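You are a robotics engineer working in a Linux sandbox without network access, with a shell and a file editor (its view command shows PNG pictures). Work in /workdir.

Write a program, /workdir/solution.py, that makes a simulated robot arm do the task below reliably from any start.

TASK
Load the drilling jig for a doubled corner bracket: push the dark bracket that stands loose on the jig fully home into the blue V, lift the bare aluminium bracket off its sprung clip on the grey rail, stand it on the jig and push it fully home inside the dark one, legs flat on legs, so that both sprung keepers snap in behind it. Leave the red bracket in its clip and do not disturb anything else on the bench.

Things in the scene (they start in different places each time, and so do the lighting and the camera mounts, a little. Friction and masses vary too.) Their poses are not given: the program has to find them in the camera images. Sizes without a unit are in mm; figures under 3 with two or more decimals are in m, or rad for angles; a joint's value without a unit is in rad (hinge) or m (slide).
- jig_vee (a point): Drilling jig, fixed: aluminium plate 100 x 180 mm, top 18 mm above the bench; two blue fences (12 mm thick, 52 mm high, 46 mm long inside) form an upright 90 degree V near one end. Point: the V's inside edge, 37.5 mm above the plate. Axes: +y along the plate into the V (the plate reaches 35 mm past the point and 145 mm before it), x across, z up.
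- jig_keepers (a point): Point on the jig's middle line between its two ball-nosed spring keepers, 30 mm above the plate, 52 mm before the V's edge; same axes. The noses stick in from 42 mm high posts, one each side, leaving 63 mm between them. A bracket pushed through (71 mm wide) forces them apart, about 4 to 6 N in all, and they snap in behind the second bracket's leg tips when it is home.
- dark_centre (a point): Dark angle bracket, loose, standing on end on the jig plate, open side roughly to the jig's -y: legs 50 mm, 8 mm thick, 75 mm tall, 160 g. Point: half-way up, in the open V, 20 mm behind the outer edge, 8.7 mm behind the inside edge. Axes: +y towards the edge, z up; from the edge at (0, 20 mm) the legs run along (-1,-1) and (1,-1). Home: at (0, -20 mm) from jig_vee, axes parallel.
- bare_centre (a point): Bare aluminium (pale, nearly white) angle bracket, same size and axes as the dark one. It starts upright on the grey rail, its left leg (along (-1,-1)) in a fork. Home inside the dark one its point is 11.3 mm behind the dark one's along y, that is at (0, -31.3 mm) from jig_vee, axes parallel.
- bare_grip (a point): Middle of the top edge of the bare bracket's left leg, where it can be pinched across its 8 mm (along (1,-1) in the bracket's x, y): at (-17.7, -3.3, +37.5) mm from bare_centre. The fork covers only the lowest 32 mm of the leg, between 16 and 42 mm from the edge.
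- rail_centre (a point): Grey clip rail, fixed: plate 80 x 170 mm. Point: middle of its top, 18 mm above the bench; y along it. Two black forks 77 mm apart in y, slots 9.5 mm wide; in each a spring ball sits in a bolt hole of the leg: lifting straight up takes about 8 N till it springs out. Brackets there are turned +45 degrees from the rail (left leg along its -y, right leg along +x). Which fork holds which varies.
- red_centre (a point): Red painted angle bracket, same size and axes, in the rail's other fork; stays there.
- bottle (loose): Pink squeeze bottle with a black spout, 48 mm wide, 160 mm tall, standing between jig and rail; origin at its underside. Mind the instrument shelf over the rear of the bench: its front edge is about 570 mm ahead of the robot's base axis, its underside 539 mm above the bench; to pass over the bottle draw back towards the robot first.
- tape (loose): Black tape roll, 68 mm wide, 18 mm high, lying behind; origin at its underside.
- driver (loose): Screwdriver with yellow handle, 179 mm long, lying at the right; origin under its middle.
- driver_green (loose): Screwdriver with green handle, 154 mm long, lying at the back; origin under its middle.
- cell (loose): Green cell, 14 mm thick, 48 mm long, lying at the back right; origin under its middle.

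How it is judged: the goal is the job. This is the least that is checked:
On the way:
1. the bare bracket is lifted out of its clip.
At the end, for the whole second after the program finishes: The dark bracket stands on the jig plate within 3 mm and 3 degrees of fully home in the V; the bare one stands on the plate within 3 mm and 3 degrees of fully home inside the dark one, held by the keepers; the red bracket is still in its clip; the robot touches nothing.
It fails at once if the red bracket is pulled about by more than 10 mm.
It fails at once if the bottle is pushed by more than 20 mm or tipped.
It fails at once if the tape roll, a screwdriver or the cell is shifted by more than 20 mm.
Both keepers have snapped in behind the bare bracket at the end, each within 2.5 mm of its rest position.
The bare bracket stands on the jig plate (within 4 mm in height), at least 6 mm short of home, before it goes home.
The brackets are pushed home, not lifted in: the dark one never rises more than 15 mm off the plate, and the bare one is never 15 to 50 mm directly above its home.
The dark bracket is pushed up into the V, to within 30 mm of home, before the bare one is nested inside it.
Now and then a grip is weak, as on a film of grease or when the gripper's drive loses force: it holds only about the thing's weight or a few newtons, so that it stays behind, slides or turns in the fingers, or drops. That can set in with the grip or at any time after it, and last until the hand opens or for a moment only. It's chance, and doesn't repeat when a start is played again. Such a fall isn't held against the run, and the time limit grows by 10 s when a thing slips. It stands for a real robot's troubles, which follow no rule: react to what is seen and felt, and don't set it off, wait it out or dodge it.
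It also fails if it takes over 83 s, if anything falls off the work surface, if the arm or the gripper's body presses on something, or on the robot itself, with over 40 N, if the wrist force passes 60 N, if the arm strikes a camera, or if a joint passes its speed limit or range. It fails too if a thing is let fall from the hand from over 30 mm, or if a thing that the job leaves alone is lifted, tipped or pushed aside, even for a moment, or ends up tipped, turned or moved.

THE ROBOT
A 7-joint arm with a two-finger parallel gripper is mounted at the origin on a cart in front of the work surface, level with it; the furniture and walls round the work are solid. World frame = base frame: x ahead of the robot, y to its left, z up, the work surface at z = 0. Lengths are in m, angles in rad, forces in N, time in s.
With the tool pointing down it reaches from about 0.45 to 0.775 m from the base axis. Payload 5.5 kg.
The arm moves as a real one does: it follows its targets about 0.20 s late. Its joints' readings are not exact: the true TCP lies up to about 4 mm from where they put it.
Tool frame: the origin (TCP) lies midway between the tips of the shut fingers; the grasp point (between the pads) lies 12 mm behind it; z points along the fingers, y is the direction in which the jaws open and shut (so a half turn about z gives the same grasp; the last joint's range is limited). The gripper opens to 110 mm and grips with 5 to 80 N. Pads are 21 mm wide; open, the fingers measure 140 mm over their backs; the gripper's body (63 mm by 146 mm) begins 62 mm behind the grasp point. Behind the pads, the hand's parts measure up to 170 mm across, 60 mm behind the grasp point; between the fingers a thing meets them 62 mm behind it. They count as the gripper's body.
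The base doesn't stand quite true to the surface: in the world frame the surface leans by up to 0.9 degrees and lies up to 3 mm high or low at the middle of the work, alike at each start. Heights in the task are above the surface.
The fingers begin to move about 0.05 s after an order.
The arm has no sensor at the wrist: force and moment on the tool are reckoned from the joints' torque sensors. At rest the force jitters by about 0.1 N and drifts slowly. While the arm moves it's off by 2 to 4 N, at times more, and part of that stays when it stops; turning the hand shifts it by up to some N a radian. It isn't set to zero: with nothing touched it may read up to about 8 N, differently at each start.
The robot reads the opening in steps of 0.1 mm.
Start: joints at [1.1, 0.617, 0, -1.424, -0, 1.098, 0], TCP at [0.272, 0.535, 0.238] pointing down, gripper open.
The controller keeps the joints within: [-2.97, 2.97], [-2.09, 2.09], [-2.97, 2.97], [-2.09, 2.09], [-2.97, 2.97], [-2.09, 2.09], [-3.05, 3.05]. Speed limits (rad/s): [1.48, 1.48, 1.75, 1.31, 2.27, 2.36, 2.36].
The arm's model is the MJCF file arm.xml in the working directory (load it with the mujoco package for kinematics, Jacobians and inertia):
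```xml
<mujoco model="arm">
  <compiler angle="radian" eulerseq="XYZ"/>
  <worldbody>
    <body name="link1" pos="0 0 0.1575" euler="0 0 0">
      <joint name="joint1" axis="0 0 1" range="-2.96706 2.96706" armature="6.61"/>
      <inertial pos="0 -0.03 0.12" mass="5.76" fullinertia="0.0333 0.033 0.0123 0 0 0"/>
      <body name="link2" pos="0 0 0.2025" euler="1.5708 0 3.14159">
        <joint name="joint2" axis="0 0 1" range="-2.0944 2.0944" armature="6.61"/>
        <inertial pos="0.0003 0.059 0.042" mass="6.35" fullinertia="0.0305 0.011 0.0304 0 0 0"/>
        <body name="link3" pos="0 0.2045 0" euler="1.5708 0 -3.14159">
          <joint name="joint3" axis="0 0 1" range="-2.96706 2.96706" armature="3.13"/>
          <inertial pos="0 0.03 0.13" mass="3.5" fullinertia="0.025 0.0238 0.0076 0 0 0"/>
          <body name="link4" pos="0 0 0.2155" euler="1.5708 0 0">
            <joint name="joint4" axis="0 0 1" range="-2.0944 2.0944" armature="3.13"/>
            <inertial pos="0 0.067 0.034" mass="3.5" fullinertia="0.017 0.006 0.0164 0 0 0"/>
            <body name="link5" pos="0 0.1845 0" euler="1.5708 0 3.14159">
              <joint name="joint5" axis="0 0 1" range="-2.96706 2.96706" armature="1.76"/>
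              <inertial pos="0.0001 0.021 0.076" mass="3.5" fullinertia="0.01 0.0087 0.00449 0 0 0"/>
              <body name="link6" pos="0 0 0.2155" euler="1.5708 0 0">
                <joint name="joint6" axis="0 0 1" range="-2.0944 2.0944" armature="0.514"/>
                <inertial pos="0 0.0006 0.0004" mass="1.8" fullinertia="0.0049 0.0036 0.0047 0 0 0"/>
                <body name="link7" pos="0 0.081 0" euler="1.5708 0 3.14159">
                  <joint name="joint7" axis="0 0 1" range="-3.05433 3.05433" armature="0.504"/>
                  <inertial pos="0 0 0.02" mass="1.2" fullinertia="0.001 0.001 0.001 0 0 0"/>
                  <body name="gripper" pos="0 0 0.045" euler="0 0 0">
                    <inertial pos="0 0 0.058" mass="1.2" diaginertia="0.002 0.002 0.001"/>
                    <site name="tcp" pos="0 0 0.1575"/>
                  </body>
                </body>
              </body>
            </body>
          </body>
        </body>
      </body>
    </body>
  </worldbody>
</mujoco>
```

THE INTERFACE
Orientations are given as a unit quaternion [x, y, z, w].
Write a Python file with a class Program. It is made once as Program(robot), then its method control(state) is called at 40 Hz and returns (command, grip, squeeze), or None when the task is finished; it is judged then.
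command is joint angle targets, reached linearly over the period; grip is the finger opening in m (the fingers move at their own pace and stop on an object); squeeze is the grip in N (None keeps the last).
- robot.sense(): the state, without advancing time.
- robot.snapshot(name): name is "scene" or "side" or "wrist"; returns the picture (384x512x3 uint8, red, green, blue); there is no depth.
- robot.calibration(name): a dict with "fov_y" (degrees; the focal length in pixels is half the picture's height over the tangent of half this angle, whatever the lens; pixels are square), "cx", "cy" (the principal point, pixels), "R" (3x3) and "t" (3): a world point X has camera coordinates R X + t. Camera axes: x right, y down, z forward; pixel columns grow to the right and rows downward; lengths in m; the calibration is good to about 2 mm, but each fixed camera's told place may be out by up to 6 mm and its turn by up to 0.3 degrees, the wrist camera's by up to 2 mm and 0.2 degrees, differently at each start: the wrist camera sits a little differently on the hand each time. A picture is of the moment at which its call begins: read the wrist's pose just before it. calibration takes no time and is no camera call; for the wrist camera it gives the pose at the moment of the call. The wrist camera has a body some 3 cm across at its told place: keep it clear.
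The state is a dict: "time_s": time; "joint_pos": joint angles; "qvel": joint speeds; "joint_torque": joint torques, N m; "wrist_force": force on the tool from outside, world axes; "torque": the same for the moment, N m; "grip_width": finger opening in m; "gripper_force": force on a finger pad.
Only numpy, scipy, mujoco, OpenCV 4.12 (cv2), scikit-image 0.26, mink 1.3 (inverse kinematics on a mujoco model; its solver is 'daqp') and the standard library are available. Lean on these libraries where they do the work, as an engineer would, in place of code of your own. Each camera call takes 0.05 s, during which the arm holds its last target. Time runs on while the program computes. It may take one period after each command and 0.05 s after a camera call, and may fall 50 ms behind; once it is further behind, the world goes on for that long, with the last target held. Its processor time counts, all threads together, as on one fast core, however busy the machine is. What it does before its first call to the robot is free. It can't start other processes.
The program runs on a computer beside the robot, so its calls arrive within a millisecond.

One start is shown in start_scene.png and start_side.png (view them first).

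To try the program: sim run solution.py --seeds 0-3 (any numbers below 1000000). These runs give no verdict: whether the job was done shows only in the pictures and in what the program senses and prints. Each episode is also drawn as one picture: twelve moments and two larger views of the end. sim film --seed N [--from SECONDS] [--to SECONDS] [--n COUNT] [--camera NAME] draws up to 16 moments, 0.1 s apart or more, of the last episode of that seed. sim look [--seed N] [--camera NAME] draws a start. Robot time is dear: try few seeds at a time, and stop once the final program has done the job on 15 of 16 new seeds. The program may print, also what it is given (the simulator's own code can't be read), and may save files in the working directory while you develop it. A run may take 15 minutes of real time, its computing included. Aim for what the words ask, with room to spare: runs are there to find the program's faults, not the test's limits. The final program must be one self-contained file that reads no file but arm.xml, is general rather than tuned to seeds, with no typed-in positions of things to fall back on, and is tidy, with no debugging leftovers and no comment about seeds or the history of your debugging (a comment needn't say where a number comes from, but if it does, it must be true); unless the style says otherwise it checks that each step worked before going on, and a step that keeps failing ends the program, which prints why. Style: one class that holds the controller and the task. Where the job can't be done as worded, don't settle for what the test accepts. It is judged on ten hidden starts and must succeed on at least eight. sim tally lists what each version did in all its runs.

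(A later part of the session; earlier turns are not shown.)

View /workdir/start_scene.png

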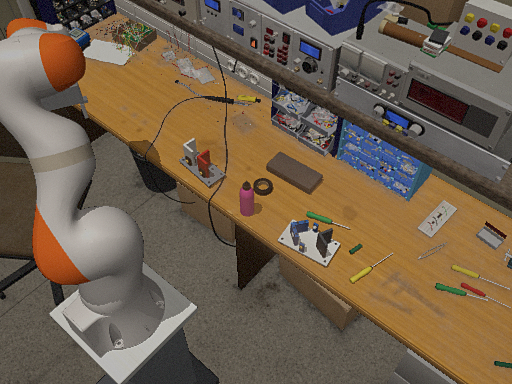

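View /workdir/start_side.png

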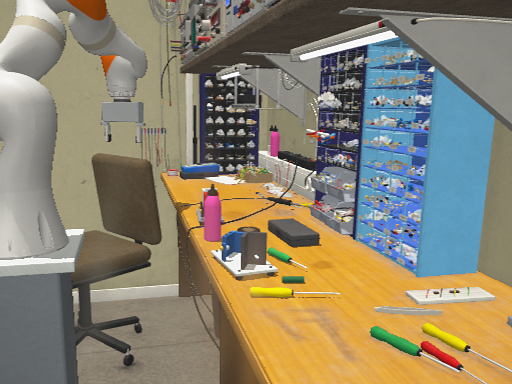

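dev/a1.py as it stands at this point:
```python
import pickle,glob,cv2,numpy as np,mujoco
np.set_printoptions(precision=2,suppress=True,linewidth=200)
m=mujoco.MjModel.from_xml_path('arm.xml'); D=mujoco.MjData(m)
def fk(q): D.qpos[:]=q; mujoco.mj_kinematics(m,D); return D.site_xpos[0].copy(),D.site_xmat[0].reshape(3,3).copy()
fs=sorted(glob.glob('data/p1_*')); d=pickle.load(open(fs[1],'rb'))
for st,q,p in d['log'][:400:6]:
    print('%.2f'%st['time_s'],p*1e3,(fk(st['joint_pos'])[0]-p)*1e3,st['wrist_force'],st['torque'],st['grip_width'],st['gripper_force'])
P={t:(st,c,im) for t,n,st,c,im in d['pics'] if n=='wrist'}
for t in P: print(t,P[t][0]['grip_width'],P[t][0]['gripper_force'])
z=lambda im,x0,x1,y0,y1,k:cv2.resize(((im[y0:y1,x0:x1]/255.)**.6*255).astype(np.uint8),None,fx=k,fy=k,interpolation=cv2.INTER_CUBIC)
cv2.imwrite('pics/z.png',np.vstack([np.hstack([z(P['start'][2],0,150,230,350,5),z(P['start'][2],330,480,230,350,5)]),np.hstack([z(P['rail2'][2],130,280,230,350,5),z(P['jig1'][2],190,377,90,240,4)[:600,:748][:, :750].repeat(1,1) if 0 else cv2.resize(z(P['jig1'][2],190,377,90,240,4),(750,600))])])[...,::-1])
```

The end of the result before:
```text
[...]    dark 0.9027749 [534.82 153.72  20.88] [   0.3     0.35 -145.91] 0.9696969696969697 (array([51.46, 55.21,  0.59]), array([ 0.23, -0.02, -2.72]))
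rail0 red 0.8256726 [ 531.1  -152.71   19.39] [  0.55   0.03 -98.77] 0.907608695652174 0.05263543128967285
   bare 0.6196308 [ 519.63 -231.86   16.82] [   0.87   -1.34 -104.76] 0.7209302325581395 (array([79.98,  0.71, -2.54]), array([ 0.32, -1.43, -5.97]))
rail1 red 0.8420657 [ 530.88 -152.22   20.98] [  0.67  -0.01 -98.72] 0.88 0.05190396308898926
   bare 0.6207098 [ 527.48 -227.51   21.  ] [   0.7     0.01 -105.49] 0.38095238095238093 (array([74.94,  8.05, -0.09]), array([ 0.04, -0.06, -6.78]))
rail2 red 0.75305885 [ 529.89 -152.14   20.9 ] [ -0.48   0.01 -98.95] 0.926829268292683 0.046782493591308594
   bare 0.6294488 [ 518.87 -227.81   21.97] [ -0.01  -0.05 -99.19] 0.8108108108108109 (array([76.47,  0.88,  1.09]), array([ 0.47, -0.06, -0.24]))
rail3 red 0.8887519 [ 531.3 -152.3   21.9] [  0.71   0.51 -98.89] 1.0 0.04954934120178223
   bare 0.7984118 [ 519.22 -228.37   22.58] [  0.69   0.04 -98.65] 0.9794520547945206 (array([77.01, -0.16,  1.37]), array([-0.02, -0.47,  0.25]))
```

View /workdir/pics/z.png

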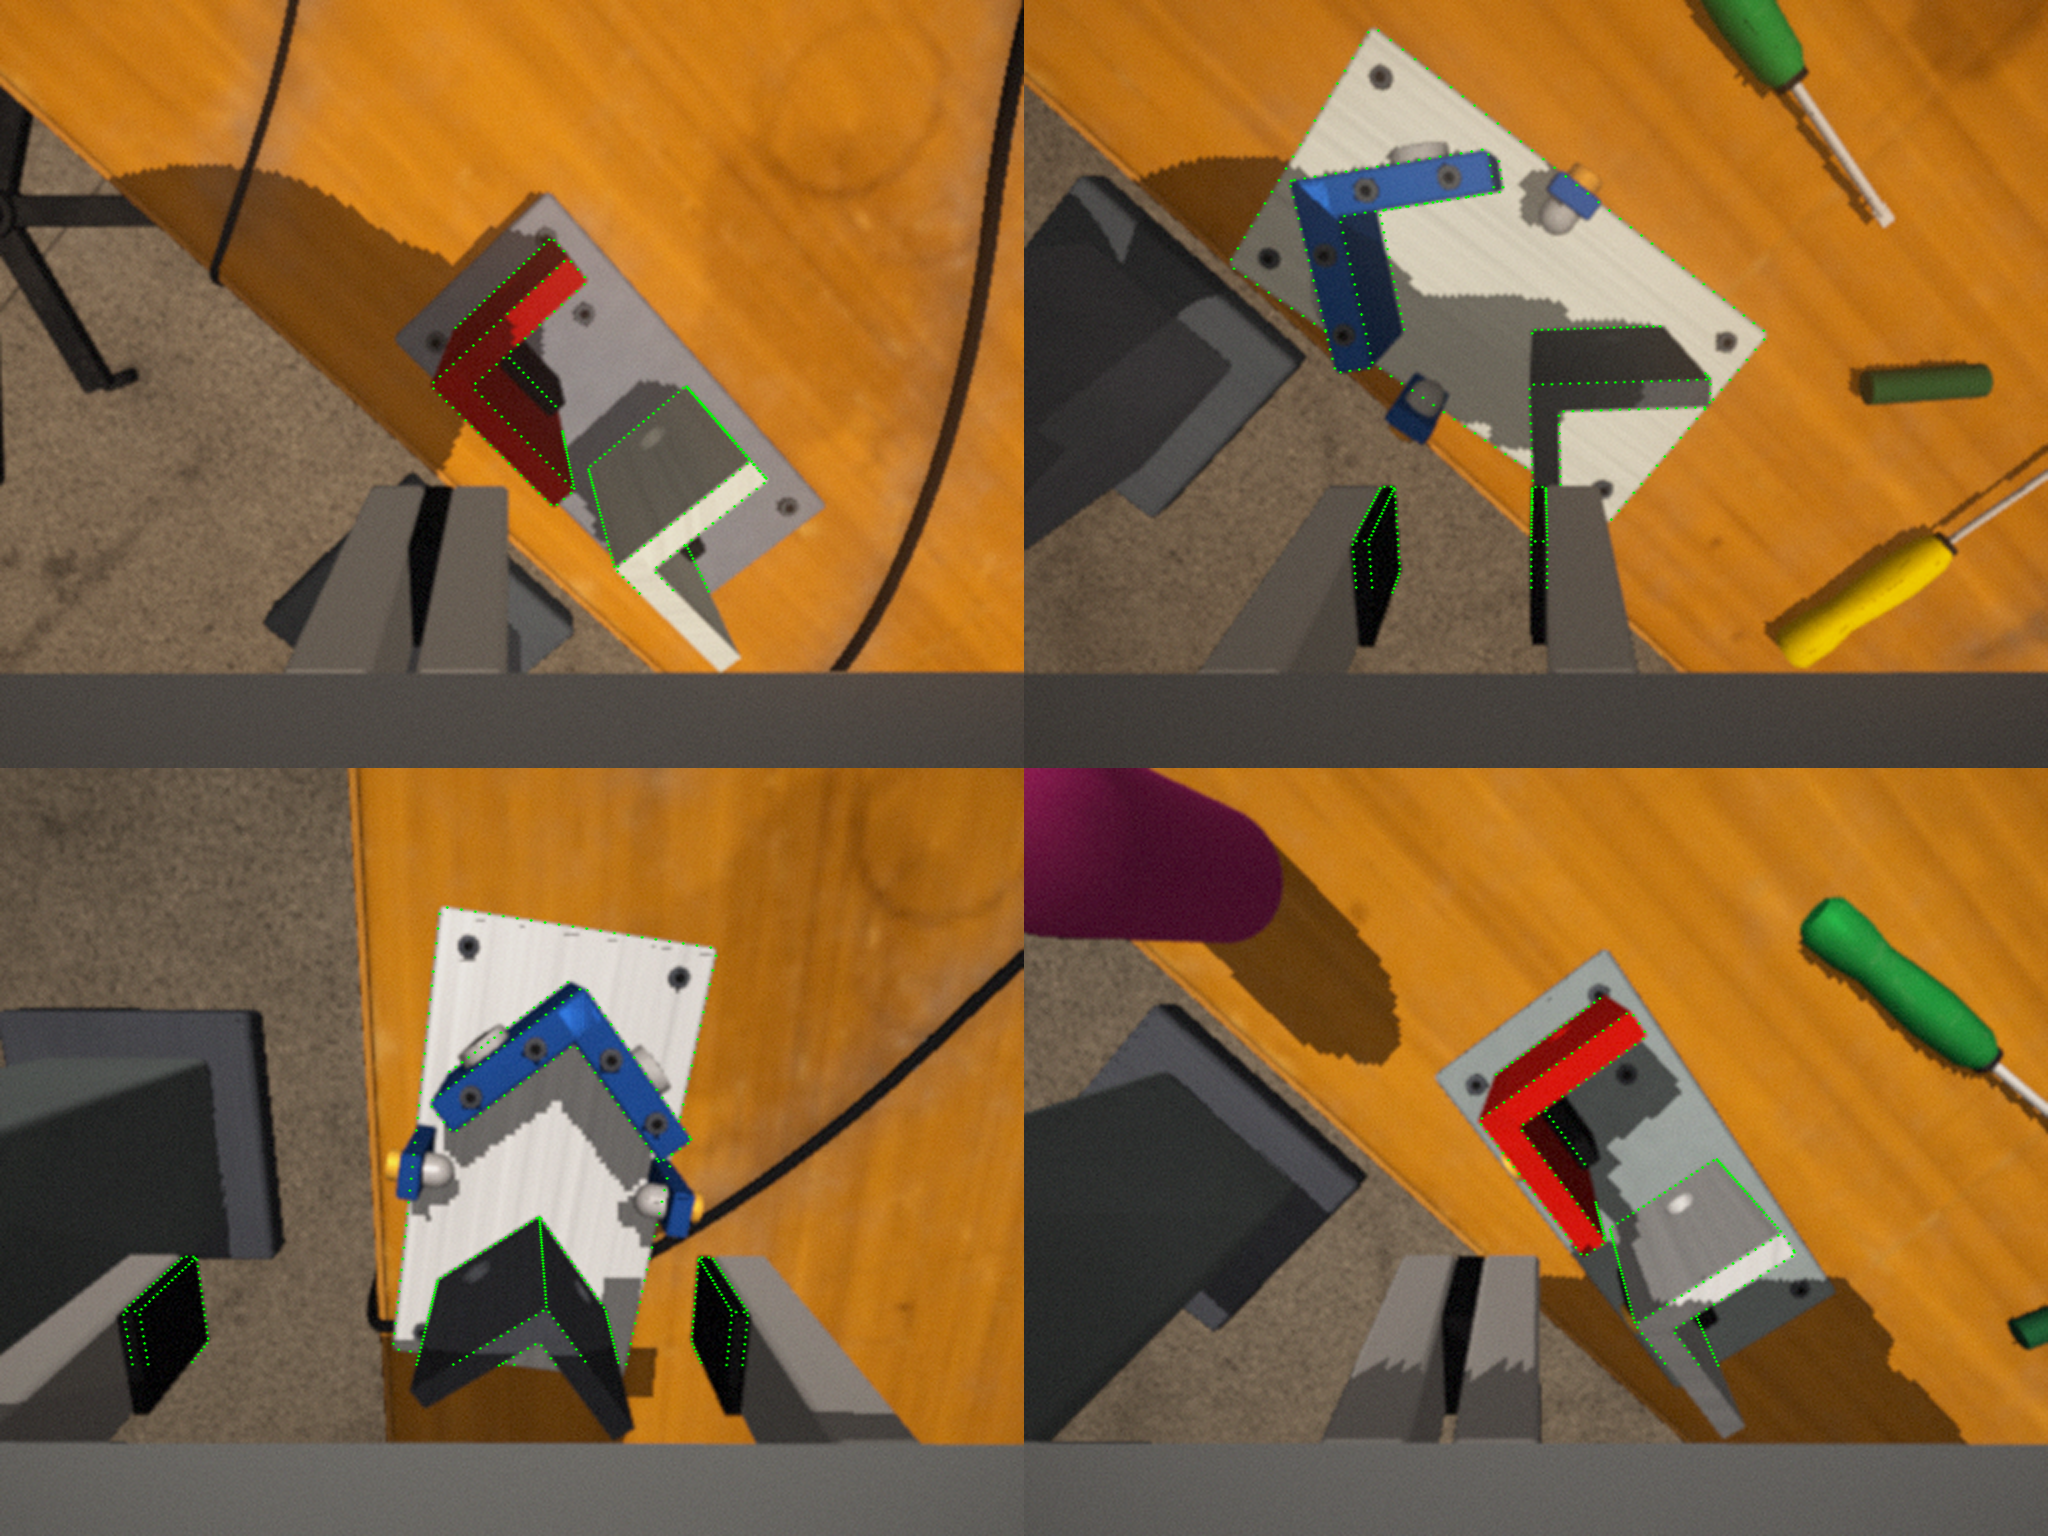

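```bash
cd /workdir; cat > solution.py <<'E'
"""Load a drilling jig with a dark and a bare angle bracket, nested in its V.

Poses are 4x4 matrices. A bracket's frame has its origin at the foot of its outer edge, x along
the left leg, y along the right leg and z up. The jig's frame is that of a bracket at home in
the V. The hand's heading is the direction from its axis to the wrist camera.
"""
import cv2
import mink
import mujoco
import numpy as np
from scipy.optimize import least_squares
from scipy.spatial.transform import Rotation

MM = 1e-3
DT = 1 / 40
UP = np.array([0.0, 0.0, 1.0])
JOINT_SPEED = 0.7 * np.array([1.48, 1.48, 1.75, 1.31, 2.27, 2.36, 2.36])
JOINT_RANGE = np.array([2.97, 2.09, 2.97, 2.09, 2.97, 2.09, 3.05]) - 0.03
SHELF_EDGE = np.array([0.570, 0.539])   # x and z of its lower front edge
SHELF_CLEARANCE = 0.090                 # from the forearm's axis
PLATE, TALL, LEG, THICK = 18 * MM, 75 * MM, 50 * MM, 8 * MM
FORK_PITCH, FORK_HEIGHT = 77 * MM, 32 * MM
BOTTLE_RADIUS = 24 * MM
FINGER_WIDTH, FINGER_THICK = 21 * MM, 15 * MM
OUTWARD = np.array([1.0, 1.0, 0.0]) / np.sqrt(2)   # out of a V, along its middle line
GRIP_DEPTH = 35 * MM                    # fingertips below the bracket's top
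PUSH_HEIGHT = 20 * MM                   # fingertips above the plate
CARRY_HEIGHT = 35 * MM                  # bracket's foot above the bench
STAGING = 40 * MM                       # the bare bracket is stood this far short of home
SEAT_FORCE = 10.0                       # on each leg
SQUEEZE = 70.0
TRIES = 3


def pose(p=(0, 0, 0), yaw=0.0, R=None):
    T = np.eye(4)
    T[:3, :3] = Rotation.from_rotvec(yaw * UP).as_matrix() if R is None else R
    T[:3, 3] = p
    return T


def apply(T, X):
    return np.asarray(X) @ T[:3, :3].T + T[:3, 3]


def inv(T):
    return pose(-T[:3, :3].T @ T[:3, 3], R=T[:3, :3].T)


def heading(T):
    return np.arctan2(T[1, 0], T[0, 0])


def turn(T):
    return Rotation.from_matrix(T[:3, :3]).as_rotvec()


def hand_down(p, psi):
    return pose(p, psi) @ pose(R=np.diag([-1.0, 1.0, -1.0]))


def prism(outline, z0, z1, rects, step, T=np.eye(4)):
    """A shape, sizes in mm: points on its edges, their directions, and the boxes that fill it."""
    low = np.array([[*corner, z0] for corner in outline], float)
    high = low + (z1 - z0) * UP
    points, along = [], []
    for a, b in [*zip(low, np.roll(low, 1, 0)), *zip(high, np.roll(high, 1, 0)), *zip(low, high)]:
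        length = np.linalg.norm(b - a)
        n = int(length / step)
        points += [a + (b - a) * (i + 0.5) / n for i in range(n)]
        along += [(b - a) / length] * n
    return dict(points=apply(T, np.reshape(points, (-1, 3)) * MM),
                along=np.reshape(along, (-1, 3)) @ T[:3, :3].T,
                boxes=[(T, np.array([x0, y0, z0]) * MM, np.array([x1, y1, z1]) * MM)
                       for x0, x1, y0, y1 in rects])


def block(x0, x1, y0, y1, z0, z1, step=np.inf, T=np.eye(4)):
    return prism([(x0, y0), (x1, y0), (x1, y1), (x0, y1)], z0, z1, [(x0, x1, y0, y1)], step, T)


def angle(outer, inner, tip, height, step):
    a, b, c = outer, inner, tip
    return prism([(a, a), (c, a), (c, b), (b, b), (b, c), (a, c)], 0, height,
                 [(a, c, a, b), (a, b, a, c)], step)


def join(*shapes):
    return dict(points=np.vstack([s["points"] for s in shapes]),
                along=np.vstack([s["along"] for s in shapes]),
                boxes=[box for s in shapes for box in s["boxes"]])


def boxes_at(shape, T):
    return [(T @ B, low, high) for B, low, high in shape["boxes"]]


def hand_shape(opening):
    """The pads' edges, and the fingers and palm as far as they hide things from the camera."""
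    h = opening / MM / 2
    return join(block(-10.5, 10.5, h, h + 3, -26, 0, 1.5), block(-10.5, 10.5, -h - 3, -h, -26, 0, 1.5),
                block(-10.5, 10.5, h + 3, h + 15, -74, 0), block(-10.5, 10.5, -h - 15, -h - 3, -74, 0),
                block(-23, 23, -73, 73, -130, -74))


JIG_AXES = pose(yaw=0.75 * np.pi)       # x across the plate, y along it into the V
BRACKET = angle(0, 8, 50, 75, 2.5)
JIG = join(angle(-12, 0, 46, 52, 3), block(-50, 50, -145, 35, -8, 0, 5, JIG_AXES),
           block(-58, -31, -60, -44, 20, 43, T=JIG_AXES), block(31, 58, -60, -44, 20, 43, T=JIG_AXES))
FORK = block(15, 43, -14, 18, 0, 33)
DARK_HOME, BARE_HOME = pose(), pose([THICK, THICK, 0])
PINCH = hand_down([LEG / 2, THICK / 2, TALL - GRIP_DEPTH], np.pi)
NEST = hand_down([THICK + FINGER_WIDTH / 2, THICK + FINGER_THICK, PUSH_HEIGHT], np.pi)


class Program:
    def __init__(self, robot):
        self.robot = robot
        model = mujoco.MjModel.from_xml_path("arm.xml")
        self.arm = mink.Configuration(model)
        self.reach = mink.FrameTask("tcp", "site", 1.0, 1.0)
        self.elbow_up = mink.PostureTask(model, cost=[0, 0, 0.02, 0, 0, 0, 0])
        self.elbow_up.set_target(np.zeros(7))
        self.state = robot.sense()
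        self.joints = np.array(self.state["joint_pos"])
        self.target = self.tool_pose(self.joints)
        self.opening = 0.110
        self.eye_offset = np.zeros(3)
        self.steps = self.task()

    def control(self, state):
        self.state = state
        try:
            next(self.steps)
        except StopIteration:
            return None
        except RuntimeError as reason:
            print(f"Stopped at {state['time_s']:.1f} s: {reason}")
            return None
        return self.joints, self.opening, SQUEEZE

    def say(self, text):
        print(f"{self.state['time_s']:5.1f} s  {text}")

    # ---- the task

    def task(self):
        self.calibrate_eye()
        vee, red = self.survey()
        dark = yield from self.find_jig(vee)
        self.dark = yield from self.seat("dark", dark, DARK_HOME, [])
        bare = yield from self.find_bare(red)
        bare = yield from self.fetch(bare)
        yield from self.seat("bare", bare, BARE_HOME, boxes_at(BRACKET, self.dark))
        self.say("the jig is loaded")

    def survey(self):
        """Rough places of the blue V, the red bracket and the bottle, from the scene camera."""
        view = self.look("scene")
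        h, s, v = cv2.split(cv2.cvtColor(view["image"], cv2.COLOR_RGB2HSV))
        vee = self.blob(view, (h > 100) & (h < 125) & (s > 70) & (v > 45), 0.055, "blue V")
        red = self.blob(view, ((h < 5) | (h > 175)) & (s > 140) & (v > 45), 0.065, "red bracket")
        self.bottle = self.blob(view, (h > 150) & (h < 172) & (s > 90) & (v > 50), 0.070, "bottle")
        return vee, red

    def find_jig(self, vee):
        yield from self.hover(vee - [0, 0.040, 0])
        view = self.look()
        guess = pose([vee[0], vee[1] + 0.015, PLATE], -0.75 * np.pi)
        self.jig = self.locate("jig", view, JIG, guess, 0.030, 30)
        guess = self.jig @ pose(0.075 * OUTWARD)
        return self.locate("dark bracket", view, BRACKET, guess, 0.030, 36, boxes_at(JIG, self.jig), True)

    def find_bare(self, red):
        yield from self.hover(red)
        view = self.look()
        guess = pose([red[0] - 0.015, red[1] + 0.015, PLATE], -0.5 * np.pi)
        self.red = self.locate("red bracket", view, BRACKET, guess, 0.030, 30)
        others = boxes_at(BRACKET, self.red)
        forks = [self.red @ pose([side * FORK_PITCH, 0, 0]) for side in (1, -1)]
        _, bare = max((self.search(view, BRACKET, fork, 0.003, 0, others)[0] for fork in forks),
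                      key=lambda match: match[0])
        yield from self.hover(apply(bare, [0.010, 0.010, 0]), 0.140)
        return self.locate("bare bracket", self.look(), BRACKET, bare, 0.004, 3, others + boxes_at(FORK, bare))

    def seat(self, name, bracket, home, others):
        """Push a bracket that stands on the jig until it is seen to be at home."""
        for _ in range(TRIES):
            force = yield from self.push(bracket, self.jig @ home)
            yield from self.hover(apply(self.jig, 0.030 * OUTWARD), 0.150)
            view = self.look()
            self.jig, _ = self.refine(view, JIG, self.jig, others + boxes_at(BRACKET, self.jig @ home), True)
            bracket = self.locate(f"{name} bracket", view, BRACKET, self.jig @ home, 0.004, 3,
                                  others + boxes_at(JIG, self.jig), True)
            error = inv(self.jig @ home) @ bracket
            gap, skew = np.linalg.norm(error[:2, 3]), abs(np.degrees(heading(error)))
            self.say(f"{name} bracket pushed with {force:.0f} N, seen {gap / MM:.1f} mm and {skew:.1f} deg from home")
            if gap < 1.2 * MM and skew < 1.5:
                return bracket
        raise RuntimeError(f"the {name} bracket does not go home")

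    def push(self, bracket, home):
        """Nest the shut fingers in the bracket's corner and slide it until both legs bear."""
        self.opening = 0.0
        start = bracket @ pose(5 * MM * OUTWARD) @ NEST
        yield from self.move(pose((TALL - PUSH_HEIGHT + 0.015) * UP) @ start)
        yield from self.settle(0.1)
        yield from self.move(start, speed=0.10, limit=15)
        yield from self.settle()
        zero = self.force()
        short = (inv(home) @ bracket)[:3, 3] @ OUTWARD
        route = [home @ pose(d * OUTWARD) @ NEST for d in (0.028, 0.016) if d < short - 0.008]
        yield from self.move(bracket @ NEST, *route, speed=0.04, limit=20, zero=zero)
        yield from self.move(home @ pose(2 * MM * OUTWARD) @ NEST, speed=0.02, limit=20, zero=zero)
        yield from self.settle(0.2)
        yield from self.press(home[:3, :2].T, SEAT_FORCE, zero)
        force = np.linalg.norm(self.force() - zero)
        yield from self.move(pose(home[:3, :3] @ OUTWARD * 5 * MM) @ self.target, speed=0.04)
        yield from self.rise(home[2, 3] + TALL + 0.020)
        return force

    def fetch(self, bare):
        grasp = bare @ PINCH
        self.opening = 0.030
        yield from self.move(pose((GRIP_DEPTH + 0.012) * UP) @ grasp)
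        yield from self.settle(0.1)
        yield from self.move(grasp, speed=0.10, limit=15)
        yield from self.settle()
        zero = self.force()
        self.opening = 0.0
        yield from self.settle(0.5)
        yield from self.press(self.target[:3, 1:2].T, 0.0, zero)
        yield from self.move(pose((FORK_HEIGHT + 0.008) * UP) @ self.target, speed=0.05, limit=35, zero=zero)
        yield from self.settle(0.3)
        held = self.held(inv(PINCH))
        if held is None:
            raise RuntimeError("lost")
        stand = self.jig @ BARE_HOME @ pose(STAGING * OUTWARD)
        z = CARRY_HEIGHT - PLATE + TALL - GRIP_DEPTH
        here, goal = self.target[:3, 3].copy(), (stand @ PINCH)[:3, 3]
        lane = self.bottle[0] + BOTTLE_RADIUS + 0.055
        if (self.red[1, 3] - bare[1, 3]) * (goal[1] - here[1]) > 0:
            lane = max(lane, apply(self.red, [0, LEG, 0])[0] + 0.042)
        if goal[1] < here[1]:
            lane = max(lane, apply(self.jig @ JIG_AXES, [[58, -52, 0], [42, -24, 0]] * np.array(MM))[:, 0].max() + 0.040)
        behind = (stand @ pose(0.030 * OUTWARD) @ PINCH)[:3, 3]
        side = np.sign(goal[1] - here[1])
        yield from self.move(hand_down([lane, here[1], here[2]], 0.25 * np.pi),
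                             hand_down([lane, here[1] + 0.03 * side, bare[2, 3] + z], 0),
                             hand_down([lane, behind[1] - 0.02, stand[2, 3] + z], 0),
                             pose((CARRY_HEIGHT - PLATE) * UP) @ stand @ pose(0.020 * OUTWARD) @ PINCH,
                             pose(0.008 * UP) @ stand @ PINCH, speed=0.20)
        yield from self.settle(0.3)
        held = self.held(held)
        if held is None:
            raise RuntimeError("lost")
        zero = self.force()
        yield from self.move(pose(2 * MM * UP) @ stand @ inv(held), speed=0.04, limit=15)
        yield from self.press([UP], 5.0, zero)
        self.say(f"touch {(inv(stand) @ self.tool_pose(self.state['joint_pos']) @ held)[:3, 3] / MM}")
        self.opening = 0.020
        yield from self.settle(0.3)
        yield from self.rise(stand[2, 3] + TALL + 0.020)
        yield from self.hover(apply(stand, [0, 0, 0]), 0.150)
        return self.locate("bare bracket", self.look(), BRACKET, stand, 0.010, 12,
                           boxes_at(BRACKET, self.dark) + boxes_at(JIG, self.jig), True)

    def held(self, expected):
        view = self.look()
        T, support = self.refine(view, BRACKET, view["tool"] @ expected, [])
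        T = inv(view["tool"]) @ T
        d = PINCH @ T
        self.say(f"held {d[:3, 3] / MM} {np.degrees(turn(d))} {support:.2f} {self.state['grip_width']}")
        return T if support > 0.5 and self.state["grip_width"] > 0.005 else None

    # ---- motion

    def tool_pose(self, joints):
        self.arm.update(joints)
        return self.arm.get_transform_frame_to_world("tcp", "site").as_matrix()

    def solve(self, T, seed):
        self.arm.update(seed)
        self.reach.set_target(mink.SE3.from_matrix(T))
        for _ in range(2):
            velocity = mink.solve_ik(self.arm, [self.reach, self.elbow_up], 1.0, "daqp", 1e-8, limits=[])
            self.arm.integrate_inplace(velocity, 1.0)
        return self.arm.q

    def shelf_gap(self, joints):
        self.arm.update(joints)
        elbow, wrist = (self.arm.data.body(name).xpos[[0, 2]] for name in ("link4", "link6"))
        forearm = np.linspace(elbow, wrist, 40)
        return np.linalg.norm(np.maximum((SHELF_EDGE - forearm), 0), axis=1).min()

    def force(self):
        return np.array(self.state["wrist_force"])

    def move(self, *poses, speed=0.40, limit=25.0, zero=None):
        """Go through the poses on straight lines with rounded corners; stop on unexpected force."""
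        path, times, A = [self.joints], [0.0], self.target
        for B in poses:
            shift, spin = B[:3, 3] - A[:3, 3], turn(inv(A) @ B)
            n = int(max(np.linalg.norm(shift) / 0.012, np.linalg.norm(spin) / 0.08)) + 1
            for u in np.arange(1, n + 1) / n:
                R = A[:3, :3] @ Rotation.from_rotvec(u * spin).as_matrix()
                path.append(self.solve(pose(A[:3, 3] + u * shift, R=R), path[-1]))
                times.append(times[-1] + max(np.linalg.norm(shift) / n / speed,
                                             *(abs(path[-1] - path[-2]) / JOINT_SPEED), 1e-6))
            A = B
        gap = min(map(self.shelf_gap, path))
        if gap < SHELF_CLEARANCE or (np.abs(path) > JOINT_RANGE).any():
            raise RuntimeError(f"no room for the arm on the way to {A[:3, 3].round(3)} {gap}")
        ramp = np.hanning(int(8 + 30 * speed))
        ticks = np.arange(-len(ramp) + 3, times[-1] / DT + len(ramp) - 2) * DT
        smooth = [np.convolve(np.interp(ticks, times, q), ramp / ramp.sum(), "valid") for q in np.transpose(path)]
        zero = self.force() if zero is None else zero
        for self.joints in np.transpose(smooth):
            yield
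            if np.linalg.norm(self.force() - zero) > limit:
                self.joints = np.array(self.state["joint_pos"])
                self.target = self.tool_pose(self.joints)
                raise RuntimeError("touched something")
        self.joints, self.target = path[-1], A

    def settle(self, seconds=0.4):
        for _ in range(round(seconds / DT)):
            yield

    def rise(self, z):
        yield from self.move(pose(max(z - self.target[2, 3], 0) * UP) @ self.target, speed=0.20)

    def hover(self, spot, z=0.170):
        """Bring the wrist camera over a spot, drawing back and up where the bottle is in the way."""
        goal = hand_down([spot[0] - 0.060, spot[1] + 0.015, z], 0)
        here, route = self.target[:3, 3], []
        if (here[1] - self.bottle[1]) * (goal[1, 3] - self.bottle[1]) < 0:
            route = [hand_down([0.45, self.bottle[1] + side * np.sign(here[1] - self.bottle[1]), 0.200], 0)
                     for side in (0.12, -0.12)]
        yield from self.move(*route, goal)
        yield from self.settle()

    def press(self, axes, wanted, zero, reach=0.006):
        """Creep until the reaction along each of the axes is the wanted force."""
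        axes, start, calm = np.array(axes), self.target[:3, 3].copy(), 0
        for _ in range(round(4 / DT)):
            error = axes @ (self.force() - zero) - wanted
            calm = calm + 1 if np.abs(error).max() < 2.0 else 0
            if calm > 3:
                return True
            if np.linalg.norm(self.target[:3, 3] - start) > reach:
                break
            self.target = pose(np.clip(error * 0.2 * MM, -0.003, 0.003) @ axes * DT) @ self.target
            self.joints = self.solve(self.target, self.joints)
            yield
        return False

    # ---- vision

    def look(self, camera="wrist"):
        state, lens = self.robot.sense(), self.robot.calibration(camera)
        image = self.robot.snapshot(camera)
        tool = self.tool_pose(state["joint_pos"])
        extrinsic = pose(lens["t"], R=np.array(lens["R"]))
        if camera == "wrist":
            extrinsic = extrinsic @ pose(tool[:3, :3] @ self.eye_offset)
        return dict(image=image, pixels=image.astype(np.float32), extrinsic=extrinsic, tool=tool,
                    focal=image.shape[0] / 2 / np.tan(np.radians(lens["fov_y"]) / 2),
                    centre=np.array([lens["cx"], lens["cy"]]), opening=state["grip_width"],
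                    hidden_by=boxes_at(hand_shape(state["grip_width"]), tool))

    def calibrate_eye(self):
        """Correct the wrist camera's place on the hand from where it sees the open pads."""
        view = dict(self.look(), hidden_by=[])
        seen, support = self.refine(view, hand_shape(view["opening"]), view["tool"], [],
                                    spread=(3, 3, 3, 0.01, 0.01, 0.2), ranges=(6, 4, 3, 2, 2))
        if support < 0.4:
            raise RuntimeError("the wrist camera does not see the finger pads")
        self.eye_offset = (inv(view["tool"]) @ seen)[:3, 3]

    @staticmethod
    def project(view, X):
        Y = apply(view["extrinsic"], X)
        return view["focal"] * Y[..., :2] / Y[..., 2:] + view["centre"]

    @staticmethod
    def on_level(view, uv, z):
        camera = inv(view["extrinsic"])
        rays = np.column_stack([(uv - view["centre"]) / view["focal"], np.ones(len(uv))]) @ camera[:3, :3].T
        return camera[:3, 3] + rays * (z - camera[2, 3]) / rays[:, 2:]

    def blob(self, view, mask, z, name):
        """The middle of the densest patch of a colour on the front strip of the bench."""
        X = self.on_level(view, np.argwhere(mask)[:, ::-1], z)
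        X = X[(X[:, 0] > 0.40) & (X[:, 0] < 0.67) & (abs(X[:, 1]) < 0.48)]
        if len(X) < 25:
            raise RuntimeError(f"the {name} is not in sight")
        near = np.linalg.norm(X[:, None] - X[None], axis=2) < 0.070
        return X[near[near.sum(1).argmax()]].mean(0)

    def outline(self, view, shape, T, others):
        """The shape's visible edge points, their pixels and the edges' normals in the picture."""
        X = apply(T, shape["points"])
        uv = self.project(view, X)
        tangent = self.project(view, X + shape["along"] @ T[:3, :3].T * MM) - uv
        length = np.linalg.norm(tangent, axis=1)
        seen = (uv > 4).all(1) & (uv < np.array(view["image"].shape[1::-1]) - 5).all(1)
        seen &= length > 0.35 * MM * view["focal"] / apply(view["extrinsic"], X)[:, 2]
        eye = inv(view["extrinsic"])[:3, 3]
        for B, low, high in boxes_at(shape, T) + view["hidden_by"] + others:
            origin = apply(inv(B), eye)
            rays = apply(inv(B), X) - origin + 1e-12
            a, b = (low + 1e-4 - origin) / rays, (high - 1e-4 - origin) / rays
            enter, leave = np.minimum(a, b).max(1), np.maximum(a, b).min(1)
            seen &= ~((enter < leave) & (enter < 1) & (leave > 0))
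        return shape["points"][seen], uv[seen], tangent[seen, ::-1] * [1, -1] / length[seen, None]

    @staticmethod
    def edge_maps(view):
        """How much each pixel looks like an edge, for twelve directions of its normal."""
        if "edges" not in view:
            level = cv2.GaussianBlur(np.log(view["pixels"] + 30), (0, 0), 0.9)
            gx, gy = (cv2.Sobel(level, cv2.CV_32F, *order, scale=1 / 8) for order in ((1, 0), (0, 1)))
            xx, xy, yy = (cv2.transform(g, np.full((1, 3), 1 / 3)) for g in (gx * gx, gx * gy, gy * gy))
            slope = [np.sqrt(abs(np.cos(a) ** 2 * xx + np.sin(2 * a) * xy + np.sin(a) ** 2 * yy))
                     for a in np.linspace(0, np.pi, 12, endpoint=False, dtype=np.float32)]
            view["edges"] = np.array([cv2.GaussianBlur(np.clip((slope[i] - 1.5 * slope[i - 6]) / 0.04, 0, 1),
                                                       (0, 0), 1.0) for i in range(12)])
        return view["edges"]

    def search(self, view, shape, guess, reach, degrees, others):
        """Slide and turn a shape on the level about a guess; (score, pose) pairs, best first."""
        maps, E = self.edge_maps(view), view["extrinsic"]
        grid = np.arange(-reach, reach + 1e-9, 1.5 * MM)
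        shifts = np.stack(np.meshgrid(grid, grid, [0]), -1).reshape(-1, 3)
        moved = (shifts @ E[:3, :3].T).astype(np.float32)[:, None]
        middle = apply(guess, shape["points"].mean(0))
        matches = []
        for yaw in np.radians(np.arange(-degrees, degrees + 1, 3)):
            T = pose(middle, yaw) @ pose(-middle) @ guess
            points, _, normals = self.outline(view, shape, T, others)
            if len(points) < 20:
                matches.append((0.0, T))
                continue
            bins = np.round(np.arctan2(normals[::2, 1], normals[::2, 0]) * 12 / np.pi).astype(int) % 12
            Y = apply(E @ T, points[::2]).astype(np.float32) + moved
            u, v = (np.clip(Y[..., i] / Y[..., 2] * float(view["focal"]) + float(view["centre"][i] + 0.5),
                            0, maps.shape[2 - i] - 1).astype(int) for i in (0, 1))
            scores = maps[bins, v, u].mean(1)
            matches.append((scores.max(), pose(shifts[scores.argmax()]) @ T))
        return sorted(matches, key=lambda match: -match[0])

    @staticmethod
    def nearest_edges(view, uv, normals, reach):
        """Sub-pixel distance along each normal to a colour edge, and a weight for its contrast."""
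        s = np.arange(-reach - 1, reach + 1.01, 0.5)
        profile = 0
        for side in (-1, 0, 1):
            at = ((uv + side * normals[:, ::-1] * [1, -1])[:, None] + s[:, None] * normals[:, None]).astype(np.float32)
            profile = profile + cv2.remap(view["pixels"], at, None, cv2.INTER_LINEAR) / 3
        slope = np.linalg.norm(profile[:, 2:] - profile[:, :-2], axis=2)
        s, before, peak, after = s[2:-2], slope[:, :-2], slope[:, 1:-1], slope[:, 2:]
        merit = ((peak >= before) & (peak > after) & (peak > 9)) * np.sqrt(peak) * np.exp(-(s / reach) ** 2)
        best = np.arange(len(uv)), merit.argmax(1)
        before, peak, after = before[best], peak[best], after[best]
        offset = s[best[1]] + 0.25 * (before - after) / np.minimum(before - 2 * peak + after, -1e-6)
        return offset, (merit[best] > 0) * np.minimum(peak / 30, 1)

    def refine(self, view, shape, guess, others, level=False, spread=(20, 20, 3, 0.5, 0.5, 20), ranges=(4, 3, 2, 2)):
        """Fit a pose to the picture's edges; also returns the share of edge points that agree.

        spread is how far (mm, degrees) the pose may be from the guess; level keeps its height and tilt.
        """
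        scale = np.array(spread) * np.repeat([MM, np.pi / 180], 3) * ([1, 1, 0.05, 0.05, 0.05, 1] if level else 1)
        middle = apply(guess, shape["points"].mean(0))
        centred = pose(-middle) @ guess

        def at(x):
            return pose(middle + (x * scale)[:3], R=Rotation.from_rotvec((x * scale)[3:]).as_matrix()) @ centred

        def misfit(x):
            across = ((self.project(view, apply(at(x), points)) - uv) * normals).sum(1)
            return np.concatenate([(across - offsets) * weights, 0.5 * x])

        x = np.zeros(6)
        for reach in ranges:
            points, uv, normals = self.outline(view, shape, at(x), others)
            if len(points) < 20:
                return guess, 0.0
            offsets, weights = self.nearest_edges(view, uv, normals, reach)
            x = least_squares(misfit, x, loss="cauchy", f_scale=reach / 4, max_nfev=6).x
        return at(x), np.mean(abs(misfit(x)[:-6]) < 0.8 * weights)

    def locate(self, name, view, shape, guess, reach, degrees, others=(), level=False):
        matches = self.search(view, shape, guess, reach, degrees, list(others))
        T, support = max((self.refine(view, shape, T, list(others), level) for _, T in matches[:2]),
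                         key=lambda fit: fit[1])
        self.say(f"{name} {(T[:3, 3] / MM).round(1)} {np.degrees(heading(T)):.1f} {matches[0][0]:.2f} {support:.2f}")
        if support < 0.55:
            raise RuntimeError(f"the {name} is not where it should be")
        return T
E
cat > dev/wrap.py <<'E'

import pickle as _pk, time as _tm, traceback as _tb
np.set_printoptions(precision=2,suppress=True,linewidth=200)
_Base=Program
class Program(_Base):
    def __init__(s,robot):
        s._log=[]; s._pics=[]; s._fits=[]; super().__init__(robot)
    def look(s,camera='wrist'):
        v=super().look(camera); v['id']=len(s._pics); s._pics.append(dict({k:v[k] for k in v if k!='pixels'},t=s.state['time_s'],cam=camera)); return v
    def refine(s,view,shape,guess,others,*a,**k):
        r=super().refine(view,shape,guess,others,*a,**k); s._fits.append((view['id'],shape,others,*r)); return r
    def _dump(s):
        if not hasattr(s,'_fn'): s._fn='/workdir/data/r_%d.pkl'%(int(_tm.time()*1000)%10**8); print(s._fn)
        _pk.dump(dict(log=s._log,pics=s._pics,fits=s._fits,attrs={k:v for k,v in s.__dict__.items() if isinstance(v,np.ndarray)}),open(s._fn,'wb'))
    def control(s,st):
        try: r=super().control(st)
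        except Exception: _tb.print_exc(); print(_tb.format_exc()); r=None
        g=s.steps; names=[]
        while g is not None and hasattr(g,'gi_code'): names.append(g.gi_code.co_name); g=g.gi_yieldfrom
        s._log.append((st,s.joints.copy(),s.opening,'/'.join(names[1:])))
        if r is None or (st['time_s']>82 and not hasattr(s,'_fn')): s._dump()
        return r
E
cat > dev/run.sh <<'E'
cd /workdir; cat solution.py dev/wrap.py $2 > dev_run.py; sim run dev_run.py --seeds $1
E
cat > dev/show.py <<'E'
import sys,pickle; sys.path.insert(0,'/workdir')
from solution import *
np.set_printoptions(precision=2,suppress=True,linewidth=200,sign=' ',floatmode='fixed')
class R:
    def sense(s): return dict(joint_pos=np.zeros(7),time_s=0)
P=Program(R()); d=pickle.load(open(sys.argv[1],'rb'))
if len(sys.argv)>2 and sys.argv[2]=='log':
    a,b,k=float(sys.argv[3]),float(sys.argv[4]),int(sys.argv[5])
    for st,q,o,n in d['log'][::k]:
        if a<=st['time_s']<=b:
            p=P.tool_pose(st['joint_pos'])[:3,3]; c=P.tool_pose(q)[:3,3]
            print('%.2f'%st['time_s'],p*1e3,(c-p)*1e3,st['wrist_force'],'%.1f %.1f'%(st['grip_width']*1e3,st['gripper_force']),n)
else:
    ims=[]; sel=[int(x) for x in sys.argv[2].split(',')] if len(sys.argv)>2 else range(len(d['pics']))
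    for i in sel:
        v=d['pics'][i]; im=v['image'][...,::-1].copy()
        for j,s,o,T,q in d['fits']:
            if j==i:
                for u in P.outline(v,s,T,o)[1]: cv2.circle(im,tuple(np.round(u*16).astype(int).tolist()),4,(0,255,0),-1,cv2.LINE_AA,4)
        cv2.putText(im,'%d t=%.1f'%(i,v['t']),(5,20),0,.6,(0,255,0),2); ims.append(im)
    n=3 if len(ims)<10 else 4
    while len(ims)%n: ims.append(ims[0]*0)
    cv2.imwrite('pics/z.png',np.vstack([np.hstack(ims[i:i+n]) for i in range(0,len(ims),n)]))
E
sh dev/run.sh 1-2
```

```text
seed 1: ran (20.95 s, 0.33 s of it while the program computed)
  peaks (forces smoothed over 0.04 s; joint_speed as a share of its limit): {'wrist_N': 14.89, 'joint_speed': 0.7}
  printed:
      3.0 s  jig [ 526.6 -211.4   18.7] -126.3 0.93 0.87
      3.0 s  dark bracket [ 534.7 -281.7   19. ] -133.0 0.83 0.86
     11.6 s  dark bracket [ 526.8 -211.6   18.5] -126.3 0.81 0.92
     11.6 s  dark bracket pushed with 12 N, seen 0.1 mm and 0.1 deg from home
     14.0 s  red bracket [518.4 345.4  24.4] -91.9 0.83 0.87
     15.2 s  bare bracket [516.3 268.1  25. ] -91.9 0.86 0.96
     19.6 s  held [-0.08 -0.06 -1.58] [-0.08 -0.21  0.01] 0.87 0.007772
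    Stopped at 19.6 s: no room for the arm on the way to [ 0.52 -0.28  0.07] 0.08874280431499991
    /workdir/data/r_24755717.pkl
seed 2: ran (35.13 s, 0.31 s of it while the program computed)
  peaks (forces smoothed over 0.04 s; joint_speed as a share of its limit): {'wrist_N': 56.36, 'joint_speed': 0.69}
  printed:
      1.9 s  jig [542.8 228.6  20.9] -143.1 0.84 0.92
      1.9 s  dark bracket [534.5 153.7  20.7] -145.9 0.87 0.98
     10.8 s  dark bracket [542.7 228.3  20.9] -143.1 0.79 0.94
     10.8 s  dark bracket pushed with 13 N, seen 0.2 mm and 0.0 deg from home
     12.7 s  red bracket [ 529.8 -152.6   20.6] -98.8 0.91 0.94
     13.8 s  bare bracket [ 518.2 -228.2   22.7] -98.9 0.81 0.95
     18.1 s  held [-0.23  0.27 -1.23] [ 0.18 -0.35 -0.12] 0.98 0.007772
     22.1 s  held [-0.41  0.26 -0.04] [-0.01 -0.58 -0.15] 0.69 0.007772
     23.8 s  touch [-0.02 -0.01  3.71]
     25.9 s  bare bracket [534.4 177.2  20.7] -143.0 0.84 0.94
     33.7 s  bare bracket [541.2 217.2  24.6] -143.2 0.83 0.99
     33.7 s  bare bracket pushed with 13 N, seen 0.2 mm and 0.1 deg from home
     33.7 s  the jig is loaded
    /workdir/data/r_24764023.pkl
seed 1 drawn, picture: /workdir/pics/film_10_1.png
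seed 2 drawn, picture: /workdir/pics/film_10_2.png
2 run
```

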